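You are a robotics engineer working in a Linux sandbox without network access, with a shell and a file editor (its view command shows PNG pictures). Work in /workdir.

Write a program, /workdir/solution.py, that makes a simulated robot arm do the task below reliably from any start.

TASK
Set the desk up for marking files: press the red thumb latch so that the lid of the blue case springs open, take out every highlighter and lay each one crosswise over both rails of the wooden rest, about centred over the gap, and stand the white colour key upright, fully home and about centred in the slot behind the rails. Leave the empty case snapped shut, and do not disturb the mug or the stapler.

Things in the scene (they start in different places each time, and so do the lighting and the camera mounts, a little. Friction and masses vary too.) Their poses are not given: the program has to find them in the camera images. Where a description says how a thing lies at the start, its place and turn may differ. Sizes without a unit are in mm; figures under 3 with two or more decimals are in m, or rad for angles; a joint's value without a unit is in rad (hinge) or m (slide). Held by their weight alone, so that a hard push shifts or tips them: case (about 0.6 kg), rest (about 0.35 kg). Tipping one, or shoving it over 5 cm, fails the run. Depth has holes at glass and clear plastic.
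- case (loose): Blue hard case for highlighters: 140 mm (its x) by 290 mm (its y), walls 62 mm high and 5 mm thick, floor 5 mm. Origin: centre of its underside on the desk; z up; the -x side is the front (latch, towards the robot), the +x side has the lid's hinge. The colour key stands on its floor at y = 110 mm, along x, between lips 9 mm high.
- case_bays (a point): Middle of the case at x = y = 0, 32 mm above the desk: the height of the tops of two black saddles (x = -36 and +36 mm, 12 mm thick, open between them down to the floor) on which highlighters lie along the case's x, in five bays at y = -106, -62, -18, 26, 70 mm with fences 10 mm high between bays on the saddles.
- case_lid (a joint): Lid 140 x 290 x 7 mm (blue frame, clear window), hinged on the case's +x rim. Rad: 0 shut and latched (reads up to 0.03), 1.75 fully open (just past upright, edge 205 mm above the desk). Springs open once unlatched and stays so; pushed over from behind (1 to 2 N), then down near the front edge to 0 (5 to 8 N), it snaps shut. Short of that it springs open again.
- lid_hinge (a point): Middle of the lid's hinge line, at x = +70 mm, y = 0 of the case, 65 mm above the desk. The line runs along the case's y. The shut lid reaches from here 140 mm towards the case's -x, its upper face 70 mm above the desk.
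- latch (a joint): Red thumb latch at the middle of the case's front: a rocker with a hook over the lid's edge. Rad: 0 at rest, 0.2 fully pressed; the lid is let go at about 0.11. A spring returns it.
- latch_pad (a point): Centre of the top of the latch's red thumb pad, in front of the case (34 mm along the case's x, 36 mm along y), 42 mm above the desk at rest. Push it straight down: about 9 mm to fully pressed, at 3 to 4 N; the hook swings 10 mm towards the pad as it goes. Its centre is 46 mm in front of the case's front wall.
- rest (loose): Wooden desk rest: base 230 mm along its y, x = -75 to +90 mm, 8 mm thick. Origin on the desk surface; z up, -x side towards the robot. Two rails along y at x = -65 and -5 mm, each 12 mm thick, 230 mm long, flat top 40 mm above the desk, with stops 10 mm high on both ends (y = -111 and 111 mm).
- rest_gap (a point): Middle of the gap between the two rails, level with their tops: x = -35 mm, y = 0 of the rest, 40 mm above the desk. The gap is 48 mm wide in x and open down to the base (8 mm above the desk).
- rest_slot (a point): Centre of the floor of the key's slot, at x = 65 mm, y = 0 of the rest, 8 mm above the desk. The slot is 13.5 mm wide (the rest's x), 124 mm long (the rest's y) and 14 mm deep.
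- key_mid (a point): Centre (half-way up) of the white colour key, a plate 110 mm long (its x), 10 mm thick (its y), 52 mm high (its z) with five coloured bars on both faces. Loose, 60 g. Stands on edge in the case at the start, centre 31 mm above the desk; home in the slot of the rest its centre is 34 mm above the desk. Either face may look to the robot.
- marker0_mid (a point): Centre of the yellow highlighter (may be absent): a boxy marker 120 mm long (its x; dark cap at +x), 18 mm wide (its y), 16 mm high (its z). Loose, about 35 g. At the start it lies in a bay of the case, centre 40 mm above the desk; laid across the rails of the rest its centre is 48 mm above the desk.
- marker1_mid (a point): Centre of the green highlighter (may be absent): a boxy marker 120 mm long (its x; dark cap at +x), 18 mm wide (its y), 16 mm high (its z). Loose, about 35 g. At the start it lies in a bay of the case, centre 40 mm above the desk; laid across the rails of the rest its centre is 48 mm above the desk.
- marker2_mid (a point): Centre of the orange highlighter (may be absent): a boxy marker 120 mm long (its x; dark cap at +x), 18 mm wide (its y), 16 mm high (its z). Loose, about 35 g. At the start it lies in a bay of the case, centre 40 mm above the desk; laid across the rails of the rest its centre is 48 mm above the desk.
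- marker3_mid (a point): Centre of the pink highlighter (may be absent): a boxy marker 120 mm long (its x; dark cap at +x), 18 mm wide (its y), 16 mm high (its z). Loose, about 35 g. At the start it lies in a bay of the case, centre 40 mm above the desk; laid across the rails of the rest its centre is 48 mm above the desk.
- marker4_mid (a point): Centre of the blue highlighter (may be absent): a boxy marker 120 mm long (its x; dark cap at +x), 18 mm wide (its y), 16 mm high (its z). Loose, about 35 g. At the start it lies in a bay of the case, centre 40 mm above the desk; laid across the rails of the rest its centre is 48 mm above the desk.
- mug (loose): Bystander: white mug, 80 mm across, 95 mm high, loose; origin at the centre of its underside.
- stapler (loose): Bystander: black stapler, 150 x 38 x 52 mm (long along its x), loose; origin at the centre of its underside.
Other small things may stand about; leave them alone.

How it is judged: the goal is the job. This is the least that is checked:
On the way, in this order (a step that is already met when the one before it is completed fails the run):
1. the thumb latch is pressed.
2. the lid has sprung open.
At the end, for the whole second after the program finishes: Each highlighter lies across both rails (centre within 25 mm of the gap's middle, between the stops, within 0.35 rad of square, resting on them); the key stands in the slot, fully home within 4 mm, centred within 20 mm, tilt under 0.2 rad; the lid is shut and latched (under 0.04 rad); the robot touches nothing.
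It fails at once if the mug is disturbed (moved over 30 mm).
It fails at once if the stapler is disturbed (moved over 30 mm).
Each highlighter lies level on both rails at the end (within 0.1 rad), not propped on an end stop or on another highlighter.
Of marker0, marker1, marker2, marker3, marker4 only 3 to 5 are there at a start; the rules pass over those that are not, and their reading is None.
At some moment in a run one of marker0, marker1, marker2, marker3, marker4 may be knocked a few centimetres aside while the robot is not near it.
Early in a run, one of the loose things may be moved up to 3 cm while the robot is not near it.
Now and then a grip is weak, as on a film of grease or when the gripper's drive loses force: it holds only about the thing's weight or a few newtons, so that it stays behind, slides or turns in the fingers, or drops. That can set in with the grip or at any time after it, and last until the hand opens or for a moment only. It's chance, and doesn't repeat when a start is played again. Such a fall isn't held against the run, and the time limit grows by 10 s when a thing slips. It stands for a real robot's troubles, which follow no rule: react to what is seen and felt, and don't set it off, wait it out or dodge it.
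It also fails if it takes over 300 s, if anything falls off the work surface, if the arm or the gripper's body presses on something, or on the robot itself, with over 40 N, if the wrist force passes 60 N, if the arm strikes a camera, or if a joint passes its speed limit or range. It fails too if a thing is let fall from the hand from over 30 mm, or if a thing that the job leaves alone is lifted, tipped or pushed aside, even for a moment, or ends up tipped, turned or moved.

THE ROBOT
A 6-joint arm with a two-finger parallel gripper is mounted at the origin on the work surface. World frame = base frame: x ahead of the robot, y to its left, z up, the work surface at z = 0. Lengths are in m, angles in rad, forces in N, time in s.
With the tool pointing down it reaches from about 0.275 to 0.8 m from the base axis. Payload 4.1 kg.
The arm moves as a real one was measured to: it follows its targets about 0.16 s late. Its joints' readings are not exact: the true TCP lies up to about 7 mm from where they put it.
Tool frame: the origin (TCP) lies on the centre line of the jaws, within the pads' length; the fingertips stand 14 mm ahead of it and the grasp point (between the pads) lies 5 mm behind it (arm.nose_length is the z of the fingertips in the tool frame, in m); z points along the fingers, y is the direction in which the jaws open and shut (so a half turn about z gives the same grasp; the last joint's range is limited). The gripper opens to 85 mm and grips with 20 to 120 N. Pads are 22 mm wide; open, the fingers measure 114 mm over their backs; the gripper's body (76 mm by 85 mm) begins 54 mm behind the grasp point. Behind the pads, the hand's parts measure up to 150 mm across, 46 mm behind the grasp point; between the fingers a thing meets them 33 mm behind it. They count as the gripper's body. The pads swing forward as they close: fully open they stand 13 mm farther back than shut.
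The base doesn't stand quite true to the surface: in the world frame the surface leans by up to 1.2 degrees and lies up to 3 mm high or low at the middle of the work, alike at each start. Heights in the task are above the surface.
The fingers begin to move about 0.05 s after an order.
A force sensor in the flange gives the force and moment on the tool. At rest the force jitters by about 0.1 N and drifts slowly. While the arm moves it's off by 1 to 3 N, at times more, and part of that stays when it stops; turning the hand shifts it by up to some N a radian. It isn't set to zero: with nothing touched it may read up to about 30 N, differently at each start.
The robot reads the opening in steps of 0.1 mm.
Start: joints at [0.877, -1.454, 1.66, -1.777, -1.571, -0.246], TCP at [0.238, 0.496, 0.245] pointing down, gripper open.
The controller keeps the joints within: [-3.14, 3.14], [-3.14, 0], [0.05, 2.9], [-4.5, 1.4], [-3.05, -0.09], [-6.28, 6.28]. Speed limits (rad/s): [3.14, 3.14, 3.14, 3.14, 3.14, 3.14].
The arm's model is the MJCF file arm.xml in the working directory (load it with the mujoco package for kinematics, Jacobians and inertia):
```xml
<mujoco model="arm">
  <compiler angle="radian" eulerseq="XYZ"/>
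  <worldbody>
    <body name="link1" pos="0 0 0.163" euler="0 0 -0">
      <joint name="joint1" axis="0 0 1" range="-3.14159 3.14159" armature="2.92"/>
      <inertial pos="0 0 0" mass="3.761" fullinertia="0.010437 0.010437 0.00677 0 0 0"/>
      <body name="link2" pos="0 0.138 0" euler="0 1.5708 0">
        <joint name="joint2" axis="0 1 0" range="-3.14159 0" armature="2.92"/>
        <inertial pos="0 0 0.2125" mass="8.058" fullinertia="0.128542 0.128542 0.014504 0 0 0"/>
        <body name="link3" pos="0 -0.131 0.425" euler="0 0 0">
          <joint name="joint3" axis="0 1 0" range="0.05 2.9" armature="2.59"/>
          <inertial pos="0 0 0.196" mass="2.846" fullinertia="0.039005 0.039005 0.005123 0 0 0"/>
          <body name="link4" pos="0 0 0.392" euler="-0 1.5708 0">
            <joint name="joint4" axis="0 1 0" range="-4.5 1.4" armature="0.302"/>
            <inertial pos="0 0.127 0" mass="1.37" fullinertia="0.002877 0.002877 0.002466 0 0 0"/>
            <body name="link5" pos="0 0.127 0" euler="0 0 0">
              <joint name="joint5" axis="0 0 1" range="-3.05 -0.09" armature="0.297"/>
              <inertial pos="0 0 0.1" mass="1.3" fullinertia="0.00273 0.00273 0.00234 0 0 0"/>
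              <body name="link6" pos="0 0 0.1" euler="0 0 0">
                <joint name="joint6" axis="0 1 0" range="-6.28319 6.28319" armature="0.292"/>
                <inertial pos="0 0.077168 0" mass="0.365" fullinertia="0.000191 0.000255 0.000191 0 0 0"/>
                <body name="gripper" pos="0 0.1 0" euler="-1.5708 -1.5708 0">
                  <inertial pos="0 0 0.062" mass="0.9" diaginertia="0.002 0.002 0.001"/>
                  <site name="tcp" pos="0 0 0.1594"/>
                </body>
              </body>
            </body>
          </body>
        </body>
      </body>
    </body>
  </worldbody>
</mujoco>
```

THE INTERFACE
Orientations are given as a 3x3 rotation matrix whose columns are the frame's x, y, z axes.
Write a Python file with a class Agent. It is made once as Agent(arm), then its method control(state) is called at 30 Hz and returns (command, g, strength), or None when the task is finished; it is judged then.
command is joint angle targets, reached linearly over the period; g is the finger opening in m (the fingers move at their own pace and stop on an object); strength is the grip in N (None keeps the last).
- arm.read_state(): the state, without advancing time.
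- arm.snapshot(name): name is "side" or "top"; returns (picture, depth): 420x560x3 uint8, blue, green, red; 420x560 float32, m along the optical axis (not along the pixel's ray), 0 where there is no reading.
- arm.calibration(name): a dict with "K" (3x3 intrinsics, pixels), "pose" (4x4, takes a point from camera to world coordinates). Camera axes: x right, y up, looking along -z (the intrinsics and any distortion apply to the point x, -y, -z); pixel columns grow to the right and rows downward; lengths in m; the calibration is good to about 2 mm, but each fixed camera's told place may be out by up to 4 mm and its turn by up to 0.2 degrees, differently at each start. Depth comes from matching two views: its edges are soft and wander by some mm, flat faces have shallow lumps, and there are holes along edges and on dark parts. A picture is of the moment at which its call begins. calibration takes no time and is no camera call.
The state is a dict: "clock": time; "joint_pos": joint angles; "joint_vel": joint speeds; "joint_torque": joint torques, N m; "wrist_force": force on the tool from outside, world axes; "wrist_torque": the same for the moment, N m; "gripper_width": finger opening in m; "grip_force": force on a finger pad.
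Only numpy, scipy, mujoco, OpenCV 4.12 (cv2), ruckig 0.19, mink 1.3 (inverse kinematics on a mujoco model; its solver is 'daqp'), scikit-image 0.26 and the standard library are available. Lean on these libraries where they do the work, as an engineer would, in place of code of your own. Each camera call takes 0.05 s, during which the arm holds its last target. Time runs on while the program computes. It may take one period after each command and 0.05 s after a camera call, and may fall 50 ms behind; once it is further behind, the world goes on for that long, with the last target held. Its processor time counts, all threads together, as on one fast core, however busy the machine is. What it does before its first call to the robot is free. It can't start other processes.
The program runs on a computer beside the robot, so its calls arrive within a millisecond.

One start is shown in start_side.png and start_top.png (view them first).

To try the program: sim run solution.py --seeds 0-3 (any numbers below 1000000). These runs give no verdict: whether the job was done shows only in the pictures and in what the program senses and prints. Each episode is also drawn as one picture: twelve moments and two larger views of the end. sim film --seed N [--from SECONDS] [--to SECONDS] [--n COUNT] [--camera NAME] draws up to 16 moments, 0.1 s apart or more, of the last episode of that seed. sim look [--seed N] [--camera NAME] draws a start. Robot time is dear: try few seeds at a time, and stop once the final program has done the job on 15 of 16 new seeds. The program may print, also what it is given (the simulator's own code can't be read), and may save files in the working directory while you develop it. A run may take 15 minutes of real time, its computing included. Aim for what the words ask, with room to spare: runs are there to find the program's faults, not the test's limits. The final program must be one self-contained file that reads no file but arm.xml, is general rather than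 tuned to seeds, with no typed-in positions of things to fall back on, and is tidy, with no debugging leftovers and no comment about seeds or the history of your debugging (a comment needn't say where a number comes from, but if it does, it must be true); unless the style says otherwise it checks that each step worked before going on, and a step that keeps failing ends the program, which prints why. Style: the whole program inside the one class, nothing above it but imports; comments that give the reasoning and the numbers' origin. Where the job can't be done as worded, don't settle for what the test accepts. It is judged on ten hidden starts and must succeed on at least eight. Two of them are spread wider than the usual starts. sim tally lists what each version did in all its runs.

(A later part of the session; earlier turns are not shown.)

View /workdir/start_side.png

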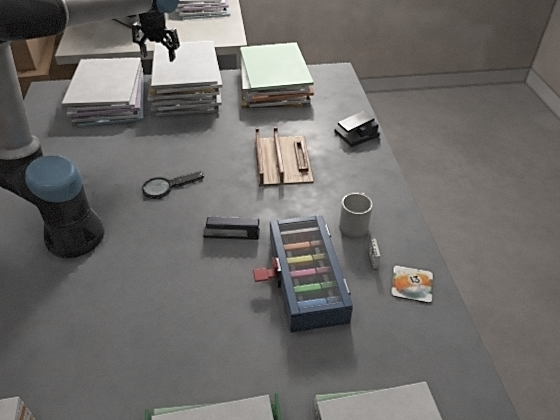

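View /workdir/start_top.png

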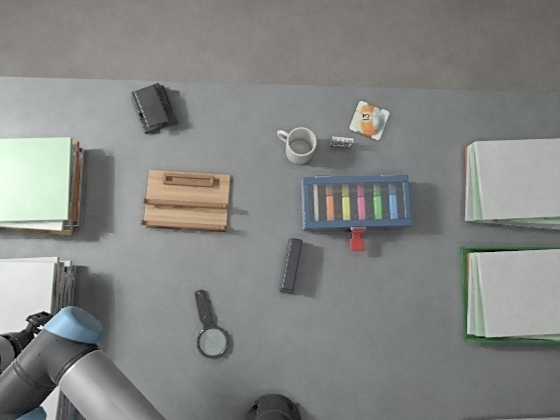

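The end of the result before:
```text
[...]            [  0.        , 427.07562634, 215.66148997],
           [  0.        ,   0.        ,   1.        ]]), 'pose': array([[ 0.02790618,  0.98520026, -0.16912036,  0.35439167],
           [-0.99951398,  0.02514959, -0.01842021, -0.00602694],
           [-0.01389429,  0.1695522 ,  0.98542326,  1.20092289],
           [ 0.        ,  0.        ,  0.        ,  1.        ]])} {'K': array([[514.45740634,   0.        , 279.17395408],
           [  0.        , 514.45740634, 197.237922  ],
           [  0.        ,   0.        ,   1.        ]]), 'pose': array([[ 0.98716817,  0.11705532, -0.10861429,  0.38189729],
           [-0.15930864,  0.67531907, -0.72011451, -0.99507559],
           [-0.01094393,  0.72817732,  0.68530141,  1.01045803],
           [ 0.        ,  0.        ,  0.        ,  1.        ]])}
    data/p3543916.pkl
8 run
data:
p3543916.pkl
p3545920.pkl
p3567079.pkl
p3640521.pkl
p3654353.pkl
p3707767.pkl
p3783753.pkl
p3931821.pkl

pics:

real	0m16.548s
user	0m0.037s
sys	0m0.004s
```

```bash
cd /workdir; i=0; for n in 3707767 3545920 3640521 3783753 3567079 3654353 3931821 3543916; do mv data/p$n.pkl data/s$i.pkl; i=$((i+1)); done
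cat > v.py <<'E'
import pickle,cv2,numpy as np
D=[pickle.load(open(f'data/s{i}.pkl','rb')) for i in range(8)]
im=[d['top'][0][0][0] for d in D]+[D[1]['side'][0][0][0]]
cv2.imwrite('a.png',np.vstack([np.hstack(im[i:i+3]) for i in(0,3,6)]))
def cloud(dep,c):
    K=c['K'];v,u=np.mgrid[:420,:560]
    p=np.stack([(u-K[0,2])/K[0,0]*dep,-(v-K[1,2])/K[1,1]*dep,-dep],-1)
    return p@c['pose'][:3,:3].T+c['pose'][:3,3]
for d in D:
  for n in('top','side'):
    ds=np.array([s[1] for s in d[n][0]]);P=cloud(ds[0],d[n][1])
    m=(ds[0]>0)&(abs(P[...,2])<.025)&(P[...,0]>.2)&(P[...,0]<.8)&(abs(P[...,1])<.5)
    p=P[m]
    for t in(.01,.005,.004):
        A=np.c_[p[:,:2]-[.5,0],np.ones(len(p))];c=np.linalg.lstsq(A,p[:,2])[0];r=p[:,2]-A@c;p=p[abs(r)<t]
    print(n,c.round(4),r.std().round(4),np.median(ds.std(0)[m]), np.array([s[0] for s in d[n][0]]).std(0).mean())
out=[]
for n in('top','side'):
    d=D[0];P=cloud(d[n][0][0][1],d[n][1]);h=cv2.applyColorMap(np.clip((P[...,2]+.01)/.1*255,0,255).astype('u1'),cv2.COLORMAP_TURBO);h[d[n][0][0][1]==0]=0
    sl=np.s_[120:280,120:440] if n=='top' else np.s_[110:350,150:470]
    out.append(cv2.resize(np.hstack([d[n][0][0][0][sl],h[sl]]),None,fx=3,fy=3,interpolation=cv2.INTER_NEAREST))
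cv2.imwrite('b.png',np.vstack(out))
E
python v.py
```

View /workdir/a.png

View /workdir/b.png

```text
top [0.0119 0.0024 0.0007] 0.0024 0.002030891 1.0702960997143645
side [ 0.0082  0.0063 -0.0061] 0.0025 0.0025063932 1.621596062769372
top [ 0.0095  0.0041 -0.0083] 0.0024 0.0021523335 1.0397559913673904
side [ 0.0115  0.0004 -0.0005] 0.0025 0.0025801999 1.5199718930029436
top [0.0134 0.0008 0.0063] 0.0024 0.0020940502 1.092867775415045
side [0.0133 0.0031 0.0059] 0.0025 0.0025150136 1.6321817683682818
top [ 0.0116 -0.0005  0.0011] 0.0024 0.002111354 1.111110347002768
side [ 0.0113 -0.0009 -0.0054] 0.0025 0.0025529356 1.5657983606417076
top [ 0.0127  0.0036 -0.0028] 0.0024 0.002111972 1.1039690820619283
side [0.0101 0.0026 0.003 ] 0.0025 0.0025690882 1.5447680326137783
top [ 0.0121  0.0026 -0.0034] 0.0024 0.002077031 1.0509856373901594
side [0.0104 0.0039 0.0032] 0.0024 0.002565057 1.5216590346636159
top [ 0.0124 -0.     -0.0009] 0.0024 0.002073545 1.0724728789120093
side [0.013  0.0012 0.0056] 0.0024 0.0024698023 1.5416093595418736
top [0.0147 0.0014 0.0003] 0.0024 0.0020763534 1.083841144619657
side [ 0.0124  0.001  -0.0001] 0.0025 0.0026786565 1.565877288106203
```

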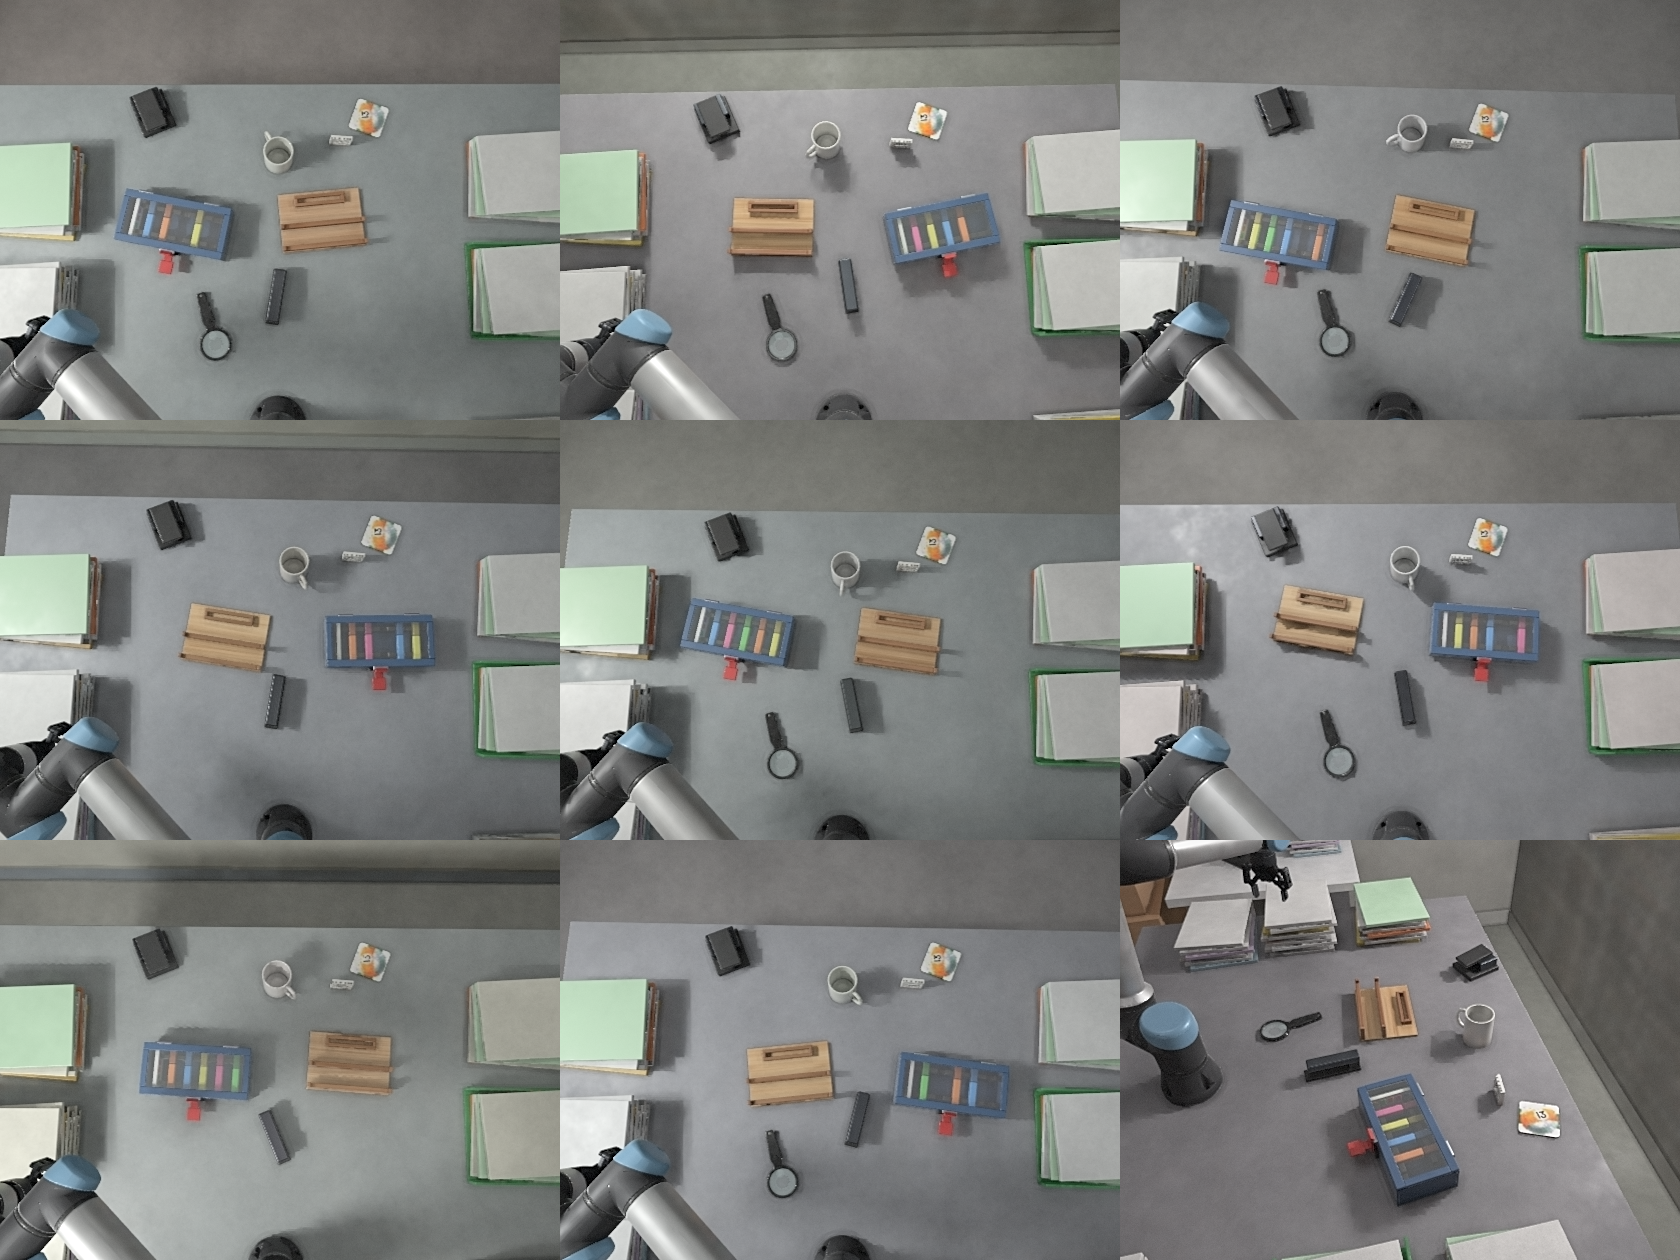

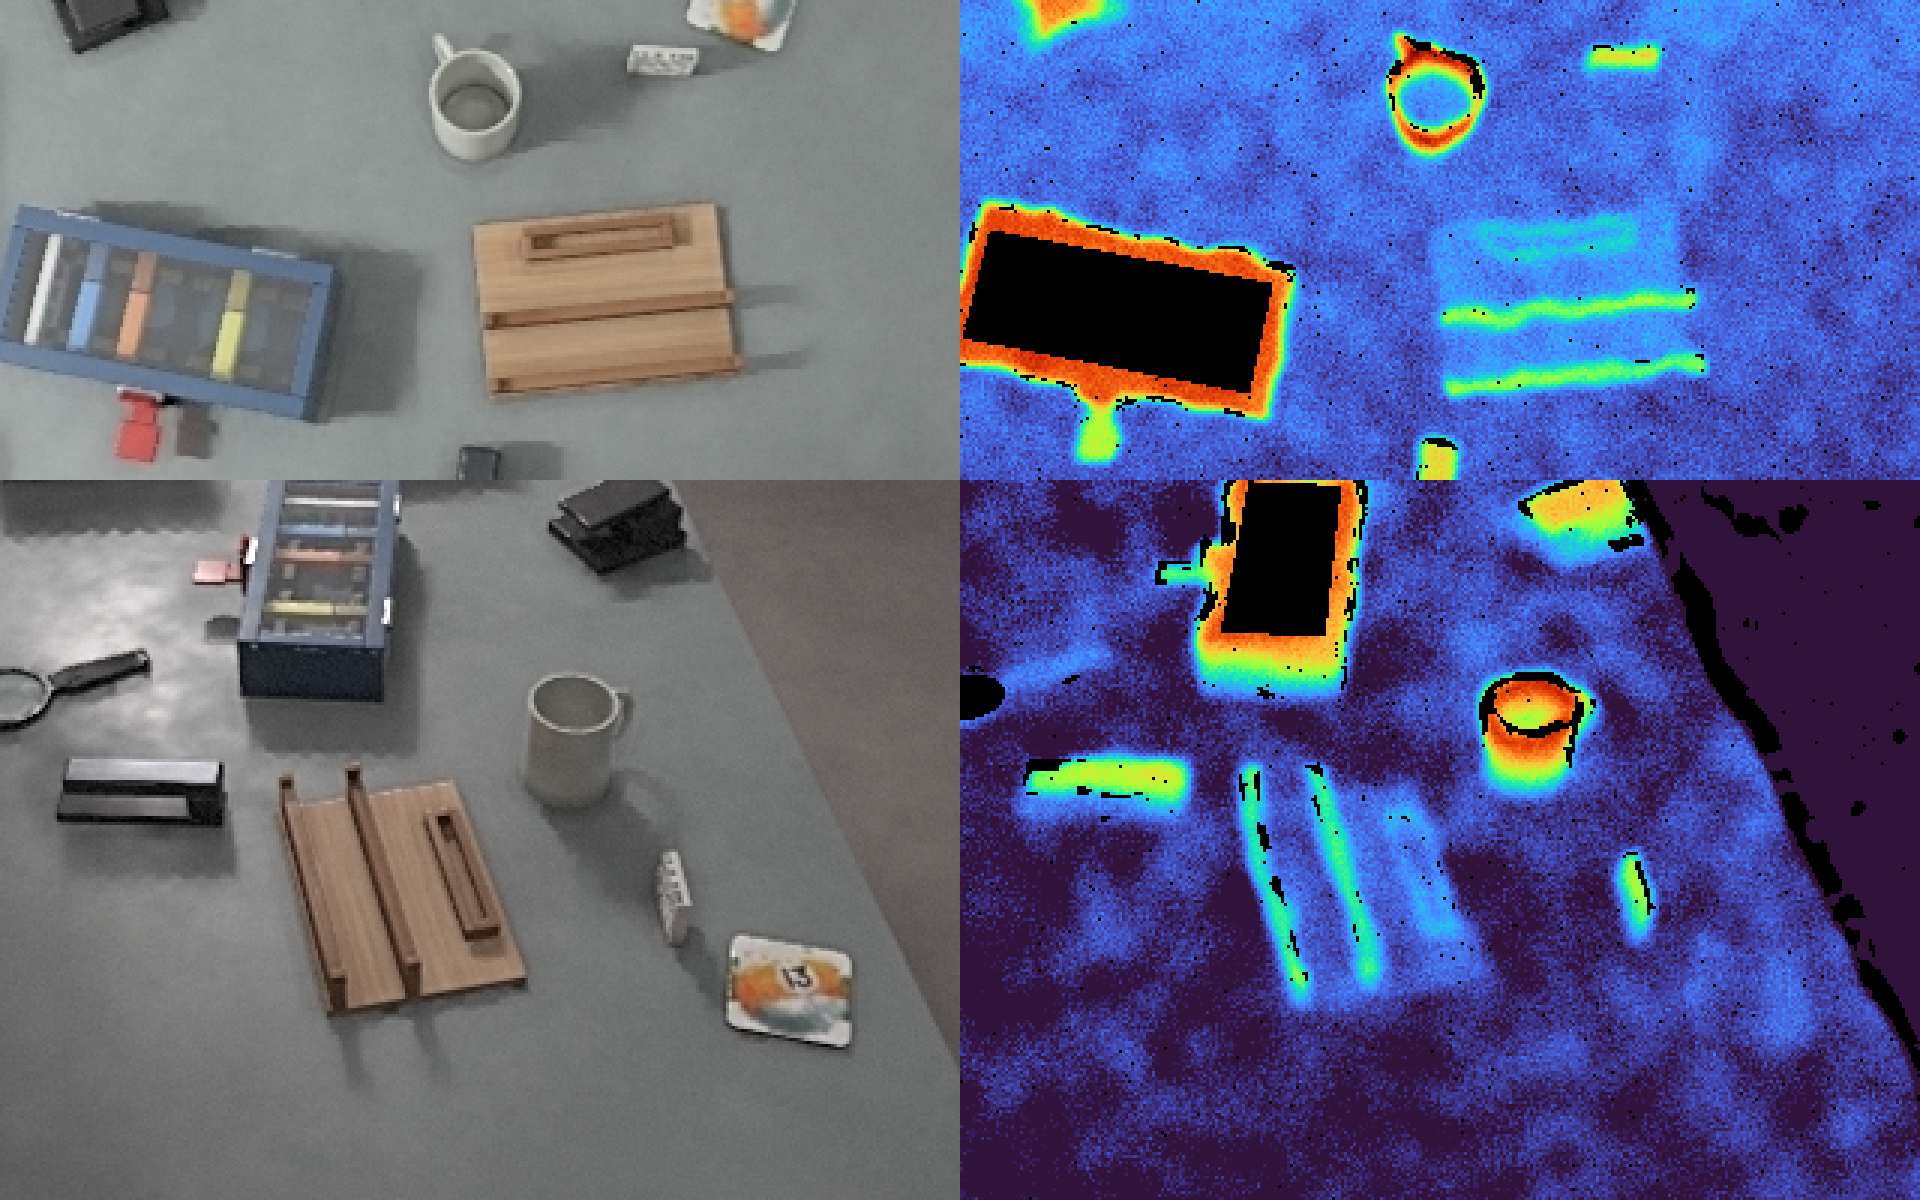

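```bash
cd /workdir; cat > v2.py <<'E'
import pickle,cv2,numpy as np
rows=[]
for i in (0,1,5,6):
    d=pickle.load(open(f'data/s{i}.pkl','rb'))
    im=np.mean([s[0] for s in d['top'][0]],0).astype('f4')[150:290,110:450]
    hsv=cv2.cvtColor(im/255,cv2.COLOR_BGR2HSV)
    h=hsv.copy();h[...,2]=1;h[...,1]=np.clip(h[...,1]*4,0,1)
    s=cv2.applyColorMap((hsv[...,1]*255).astype('u1'),cv2.COLORMAP_TURBO)
    rows.append(np.hstack([im,s]))
    m=hsv[...,1]>.25
    H=hsv[m]
    print(i,'desk',np.median(hsv[~m],0))
    for a in range(0,360,6):
        k=(H[:,0]>=a)&(H[:,0]<a+6)
        if k.sum()>25: print('  ',a,k.sum(),np.percentile(H[k,1],[10,50,90]).round(2),np.percentile(H[k,2],[10,50,90]).round(2))
cv2.imwrite('a.png',cv2.resize(np.vstack(rows).astype('u1'),None,fx=3,fy=3,interpolation=cv2.INTER_NEAREST))
E
python v2.py
```

View /workdir/a.png

```text
0 desk [1.6363618e+02 4.0767338e-02 5.4509807e-01]
   0 248 [0.31 0.5  0.54] [0.6  0.73 0.8 ]
   18 161 [0.26 0.31 0.37] [0.57 0.8  0.85]
   24 3556 [0.32 0.36 0.45] [0.48 0.62 0.71]
   30 1007 [0.29 0.33 0.34] [0.67 0.7  0.73]
   60 104 [0.26 0.29 0.33] [0.66 0.83 0.84]
   204 53 [0.25 0.29 0.34] [0.43 0.83 0.86]
   210 1802 [0.26 0.3  0.33] [0.5  0.57 0.61]
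   354 32 [0.37 0.52 0.59] [0.37 0.48 0.58]
1 desk [3.1500113e+02 7.8617046e-03 5.6960785e-01]
   0 325 [0.33 0.51 0.61] [0.38 0.53 0.69]
   18 456 [0.28 0.35 0.45] [0.25 0.61 0.83]
   24 1769 [0.33 0.39 0.51] [0.4  0.62 0.73]
   30 2505 [0.33 0.37 0.4 ] [0.51 0.68 0.83]
   60 128 [0.25 0.29 0.34] [0.63 0.82 0.83]
   204 185 [0.26 0.3  0.36] [0.52 0.76 0.82]
   210 1655 [0.26 0.31 0.34] [0.49 0.55 0.58]
   216 28 [0.25 0.28 0.31] [0.31 0.52 0.56]
   336 86 [0.26 0.3  0.32] [0.79 0.83 0.85]
   354 26 [0.3  0.38 0.45] [0.36 0.69 0.75]
5 desk [2.2000020e+02 2.8380603e-02 5.6078434e-01]
   0 109 [0.54 0.57 0.59] [0.55 0.7  0.72]
   18 180 [0.27 0.32 0.39] [0.46 0.74 0.79]
   24 1893 [0.31 0.35 0.48] [0.3  0.59 0.66]
   30 2452 [0.27 0.31 0.37] [0.48 0.73 0.81]
   60 148 [0.26 0.29 0.34] [0.45 0.81 0.83]
   210 1877 [0.27 0.32 0.35] [0.45 0.52 0.56]
   216 119 [0.25 0.28 0.33] [0.34 0.5  0.52]
   330 138 [0.26 0.3  0.33] [0.67 0.75 0.78]
   354 234 [0.3  0.45 0.58] [0.34 0.51 0.65]
6 desk [1.4526297e+02 3.0000042e-02 5.4215688e-01]
   0 240 [0.31 0.46 0.52] [0.58 0.67 0.74]
   18 94 [0.26 0.29 0.34] [0.67 0.79 0.81]
   24 1918 [0.32 0.38 0.42] [0.42 0.52 0.61]
   30 2490 [0.29 0.32 0.34] [0.52 0.61 0.66]
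   60 45 [0.25 0.27 0.29] [0.73 0.73 0.74]
   204 44 [0.26 0.27 0.29] [0.45 0.64 0.74]
   210 1457 [0.26 0.29 0.32] [0.46 0.52 0.59]
   354 28 [0.37 0.43 0.51] [0.36 0.39 0.58]
```

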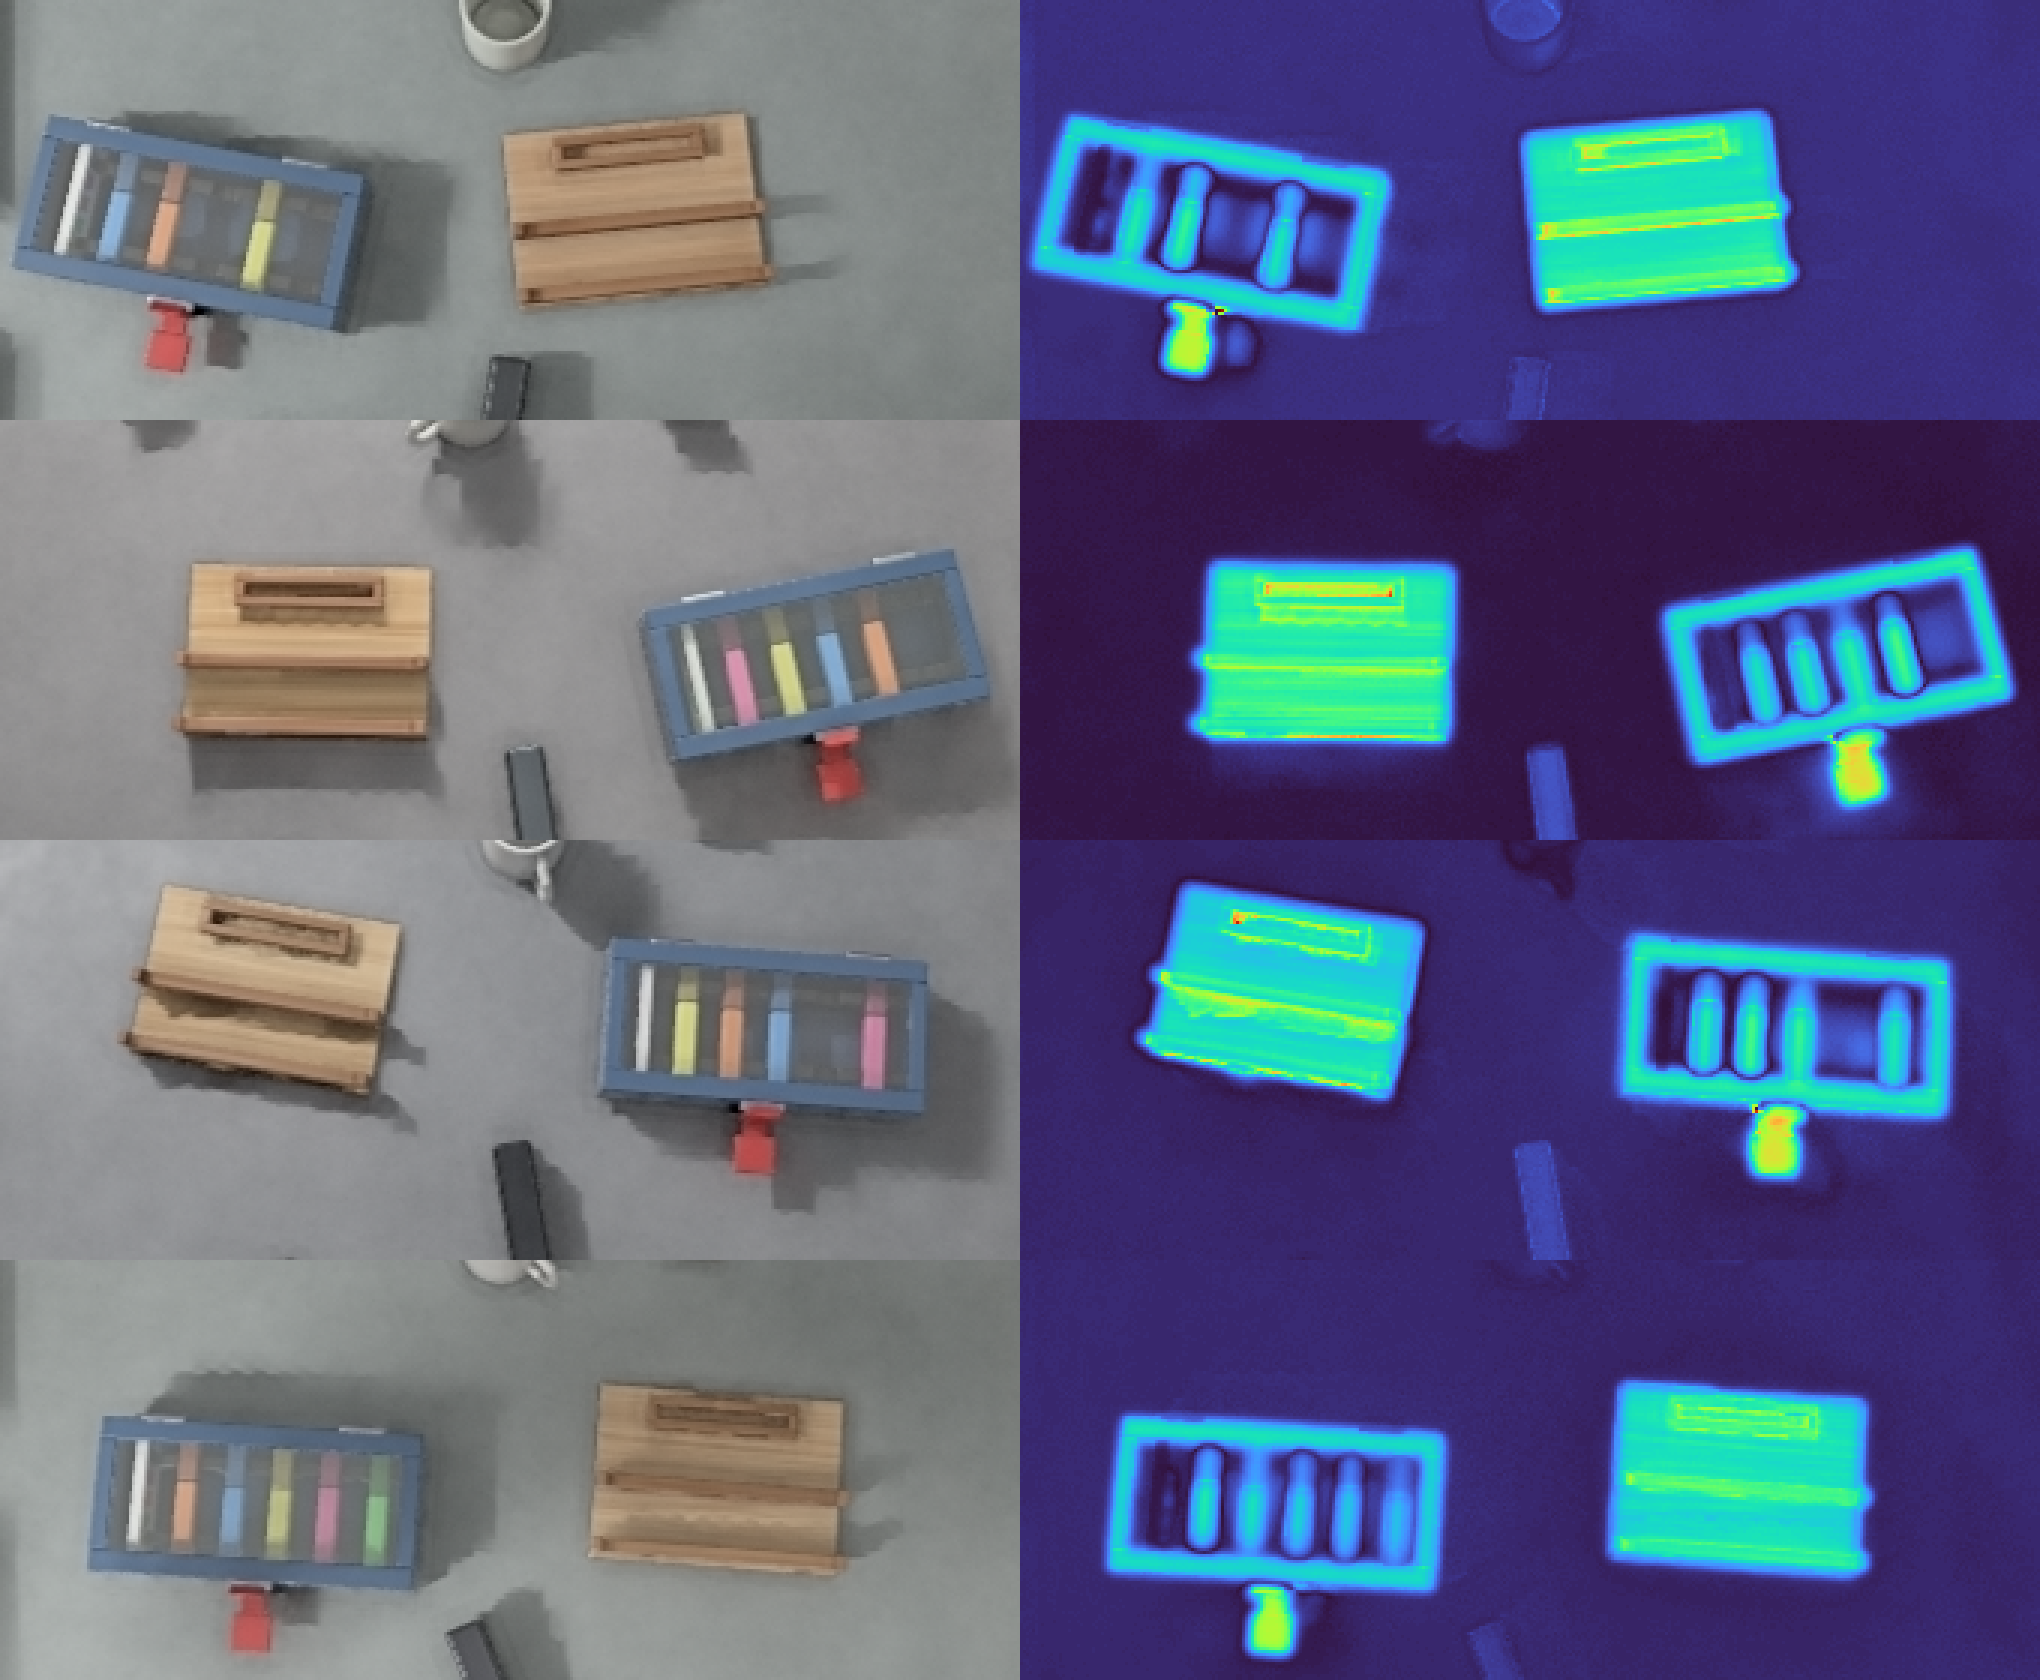

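```bash
cd /workdir; cat > explore.py <<'E'
import cv2, mink, mujoco, ruckig, pickle
import numpy as np
from scipy import ndimage, optimize
from scipy.spatial.transform import Rotation
class Agent:
    DT=1/30
    def __init__(self, arm):
        self.arm=arm
        self.kin=mink.Configuration(mujoco.MjModel.from_xml_path('arm.xml'))
        self.task=mink.FrameTask('tcp','site',1.,1.)
        self.g=.085; self.strength=20; self.log=[]; self.shots={}; self.tag=''
        self.job=self.run()
    def control(self, st):
        self.state=st
        try: next(self.job)
        except StopIteration:
            pickle.dump((self.log,self.shots),open('data/e%d.pkl'%(self.arm.calibration('top')['pose'][0,3]*1e4),'wb')); return None
        self.log.append((self.tag,st,self.fk(st['joint_pos'])[0],self.p.copy(),self.g))
        return self.q,self.g,self.strength
    def fk(self,q):
        self.kin.update(q); T=self.kin.get_transform_frame_to_world('tcp','site').as_matrix()
        return T[:3,3]+.014*T[:3,2],T[:3,:3]
    def aim(self,p,R):
        self.kin.update(self.q)
        self.task.set_target(mink.SE3.from_rotation_and_translation(mink.SO3.from_matrix(R),p-.014*R[:,2]))
        for _ in range(3): self.kin.integrate_inplace(mink.solve_ik(self.kin,[self.task],1.,'daqp',damping=1e-6),1.)
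        self.q=self.kin.q.copy(); self.p=p; self.R=R
    def move(self,p,R=None,v=.3,stop=None):
        p=np.array(p,float);p0,R0=self.p,self.R
        w=np.zeros(3) if R is None else Rotation.from_matrix(R@R0.T).as_rotvec()
        L=max(np.linalg.norm(p-p0),.25*np.linalg.norm(w),1e-5)
        i=ruckig.InputParameter(1); i.current_position=[0];i.target_position=[L];i.max_velocity=[v];i.max_acceleration=[1.];i.max_jerk=[6.]
        tr=ruckig.Trajectory(1); ruckig.Ruckig(1).calculate(i,tr)
        for t in np.arange(self.DT,tr.duration+self.DT,self.DT):
            s=tr.at_time(min(t,tr.duration))[0][0]/L
            self.aim(p0+s*(p-p0),Rotation.from_rotvec(s*w).as_matrix()@R0)
            yield
            if stop and stop(): return True
    def wait(self,t):
        for _ in range(round(t*30)): yield
    def down(self,a):
        c,s=np.cos(a),np.sin(a); return np.array([[-c,-s,0],[-s,c,0],[0,0,-1.]])@self.flip
    def shot(self,name):
        self.shots[name]={n:([self.arm.snapshot(n) for i in range(6)],self.arm.calibration(n)) for n in('top','side')}
    def at(self,uv,z):
        c=self.arm.calibration('top');K=c['K'];uv=np.atleast_2d(uv)
        r=np.c_[(uv[:,0]-K[0,2])/K[0,0],-(uv[:,1]-K[1,2])/K[1,1],-np.ones(len(uv))]@c['pose'][:3,:3].T
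        return c['pose'][:3,3]+r*((z-c['pose'][2,3])/r[:,2:])
    def rect(self,m,z):
        l,n=ndimage.label(m);k=np.bincount(l.ravel())[1:].argmax()+1
        P=self.at(np.argwhere(l==k)[:,::-1],z)
        c,s,a=cv2.minAreaRect((P[:,:2]*1000).astype('f4'));a=np.radians((a+45)%90-45)
        print(c,s,a)
        return (lambda x,y,z:np.r_[np.array(c)/1000,0]+Rotation.from_euler('z',a).apply([x,y,z])),a
    def pinch(self,lo):
        yield from self.wait(.6)
        f0=self.state['wrist_force']
        while self.g>lo and np.linalg.norm(self.state['wrist_force']-f0)<.8:
            self.g-=.012/30; yield
        yield from self.wait(.5)
        print(self.tag,self.g,self.state['gripper_width'],self.state['wrist_force']-f0)
    def run(self):
        self.q=self.state['joint_pos'];self.p,self.R=self.fk(self.q);print(self.R)
        self.flip=np.eye(3) if self.R[0,0]<0 else np.diag([-1,-1,1.])
        park=[.28,0,.26]
        self.tag='park';yield from self.move(park,self.down(0));yield from self.wait(.4)
        self.shot('shut');im=self.shots['shut']['top'][0][0][0].astype(float);ch=im[...,2]-im[...,0];ch[290:]=0;ch[:140]=0;ch[:,:95]=0;ch[:,460:]=0
        C,a=self.rect(ch<-25,.07);Rs,b=self.rect(ch>28,.012)
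        self.g=.06
        self.tag='go';yield from self.move(C(-.116,0,.1),self.down(a));yield from self.move(C(-.116,0,.02),v=.1)
        self.tag='pinchpad';yield from self.pinch(.03);self.shot('pinch')
        self.g=.06;self.tag='go';yield from self.wait(.3);yield from self.move(C(-.116,0,.07));self.g=0;yield from self.wait(1)
        f0=self.state['wrist_force'];self.tag='press'
        yield from self.move(C(-.116,0,.02),v=.012,stop=lambda:self.state['wrist_force'][2]-f0[2]>5)
        yield from self.wait(.5);self.tag='go';self.shot('press')
        yield from self.move(C(-.116,0,.2));yield from self.move(park,self.down(0));yield from self.wait(.4);self.shot('open')
        R=self.down(b+np.pi/2)
        yield from self.move(Rs(-.0125,0,.26),R);yield from self.move(Rs(-.0125,0,.06));yield from self.wait(.5)
        f0=self.state['wrist_force'];self.tag='rail'
        yield from self.move(Rs(-.0125,0,.025),v=.008,stop=lambda:self.state['wrist_force'][2]-f0[2]>3)
        yield from self.wait(.5);self.tag='go'
        yield from self.move(Rs(-.0125,0,.07));self.g=.04;yield from self.wait(.5);yield from self.move(Rs(-.0125,0,.025),v=.05)
        self.tag='pinchrail';yield from self.pinch(.005);self.shot('rail');self.g=.04;self.tag='go';yield from self.wait(.3)
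        yield from self.move(Rs(-.0125,0,.26));self.g=.034
        yield from self.move(C(0,.07,.26),self.down(a));yield from self.move(C(0,.07,.08));yield from self.wait(.4);f0=self.state['wrist_force'];self.tag='grasp'
        yield from self.move(C(0,.07,.033),v=.03,stop=lambda:self.state['wrist_force'][2]-f0[2]>5);yield from self.wait(.3)
        self.g=0;self.strength=40;yield from self.wait(1);self.shot('grasp');yield from self.move(C(0,.07,.13));yield from self.wait(1);self.tag='go'
        yield from self.move(Rs(-.0425,0,.13),self.down(b));yield from self.move(Rs(-.0425,0,.06));yield from self.wait(.4);f0=self.state['wrist_force'];self.tag='put'
        yield from self.move(Rs(-.0425,0,.03),v=.012,stop=lambda:self.state['wrist_force'][2]-f0[2]>3);yield from self.wait(.4);self.g=.034;yield from self.wait(.5);self.tag='go'
        yield from self.move(Rs(-.0425,0,.2));yield from self.move(park,self.down(0));yield from self.wait(.4);self.shot('put')
E
sim run explore.py --seeds 0-1; ls data pics; python -c "import matplotlib"
```

```text
seed 0: stopped at 50.30 s: the program stopped with an error, or used up its computing time (50.3 s)
  peaks (forces smoothed over 0.04 s; joint_speed as a share of its limit): {'wrist_N': 31.88, 'joint_speed': 0.55}
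  printed:
    Traceback (most recent call last):
      File "/workdir/explore.py", line 15, in control
        try: next(self.job)
             ~~~~^^^^^^^^^^
    StopIteration
    
    During handling of the above exception, another exception occurred:
    
    Traceback (most recent call last):
      File "/workdir/explore.py", line 17, in control
        pickle.dump((self.log,self.shots),open('data/e%d.pkl'%(self.arm.calibration('top')['pose'][0,3]*1e4),'wb')); return None
        ~~~~~~~~~~~^^^^^^^^^^^^^^^^^^^^^^^^^^^^^^^^^^^^^^^^^^^^^^^^^^^^^^^^^^^^^^^^^^^^^^^^^^^^^^^^^^^^^^^^^^^^^^^^
    OSError: [Errno 27] File too large
    [[ 4.32969666e-01  9.01408491e-01 -3.88872890e-06]
     [ 9.01408491e-01 -4.32969666e-01 -1.59884716e-05]
     [-1.60958457e-05  3.41718997e-06 -1.00000000e+00]]
    (531.873779296875, 278.98565673828125) (293.300537109375, 141.1884307861328) -0.19558561309067285
    (549.1107788085938, -124.84003448486328) (164.81236267089844, 236.7417755126953) 0.09311398204996027
    pinchpad 0.047200000000000075 0.047215999999999994 [-0.91075706 -1.63759447  1.39731667]
    pinchrail 0.022400000000000028 0.022359999999999998 [-1.20716149 -0.31587998  1.02161784]
seed 1: stopped at 35.79 s: the force at the wrist passed 60 N (35.79 s)
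  peaks (forces smoothed over 0.04 s; joint_speed as a share of its limit): {'wrist_N': 60.21, 'joint_speed': 0.36}
  printed:
    [[ 4.32980483e-01  9.01403296e-01  3.78570045e-06]
     [ 9.01403296e-01 -4.32980483e-01 -6.76339124e-06]
     [-4.45740875e-06  6.34085927e-06 -1.00000000e+00]]
    (509.9957580566406, -272.55621337890625) (139.62062072753906, 290.91998291015625) 0.18047796627984408
    (530.6133422851562, 201.00091552734375) (239.8968963623047, 164.31625366210938) -0.022084662813645593
    pinchpad 0.05440000000000003 0.054391999999999996 [ 0.89339242 -1.42774902  1.44290348]
    pinchrail 0.022400000000000028 0.022359999999999998 [ 1.2723858  -0.07263807  0.17535422]
seed 0 drawn, picture: /workdir/pics/film_10_0.png
seed 1 drawn, picture: /workdir/pics/film_10_1.png
2 run
data:
e3707.pkl
s0.pkl
s1.pkl
s2.pkl
s3.pkl
s4.pkl
s5.pkl
s6.pkl
s7.pkl

pics:
film_10_0.png
film_10_1.png
Traceback (most recent call last):
  File "<string>", line 1, in <module>
    import matplotlib
ModuleNotFoundError: No module named 'matplotlib'
```

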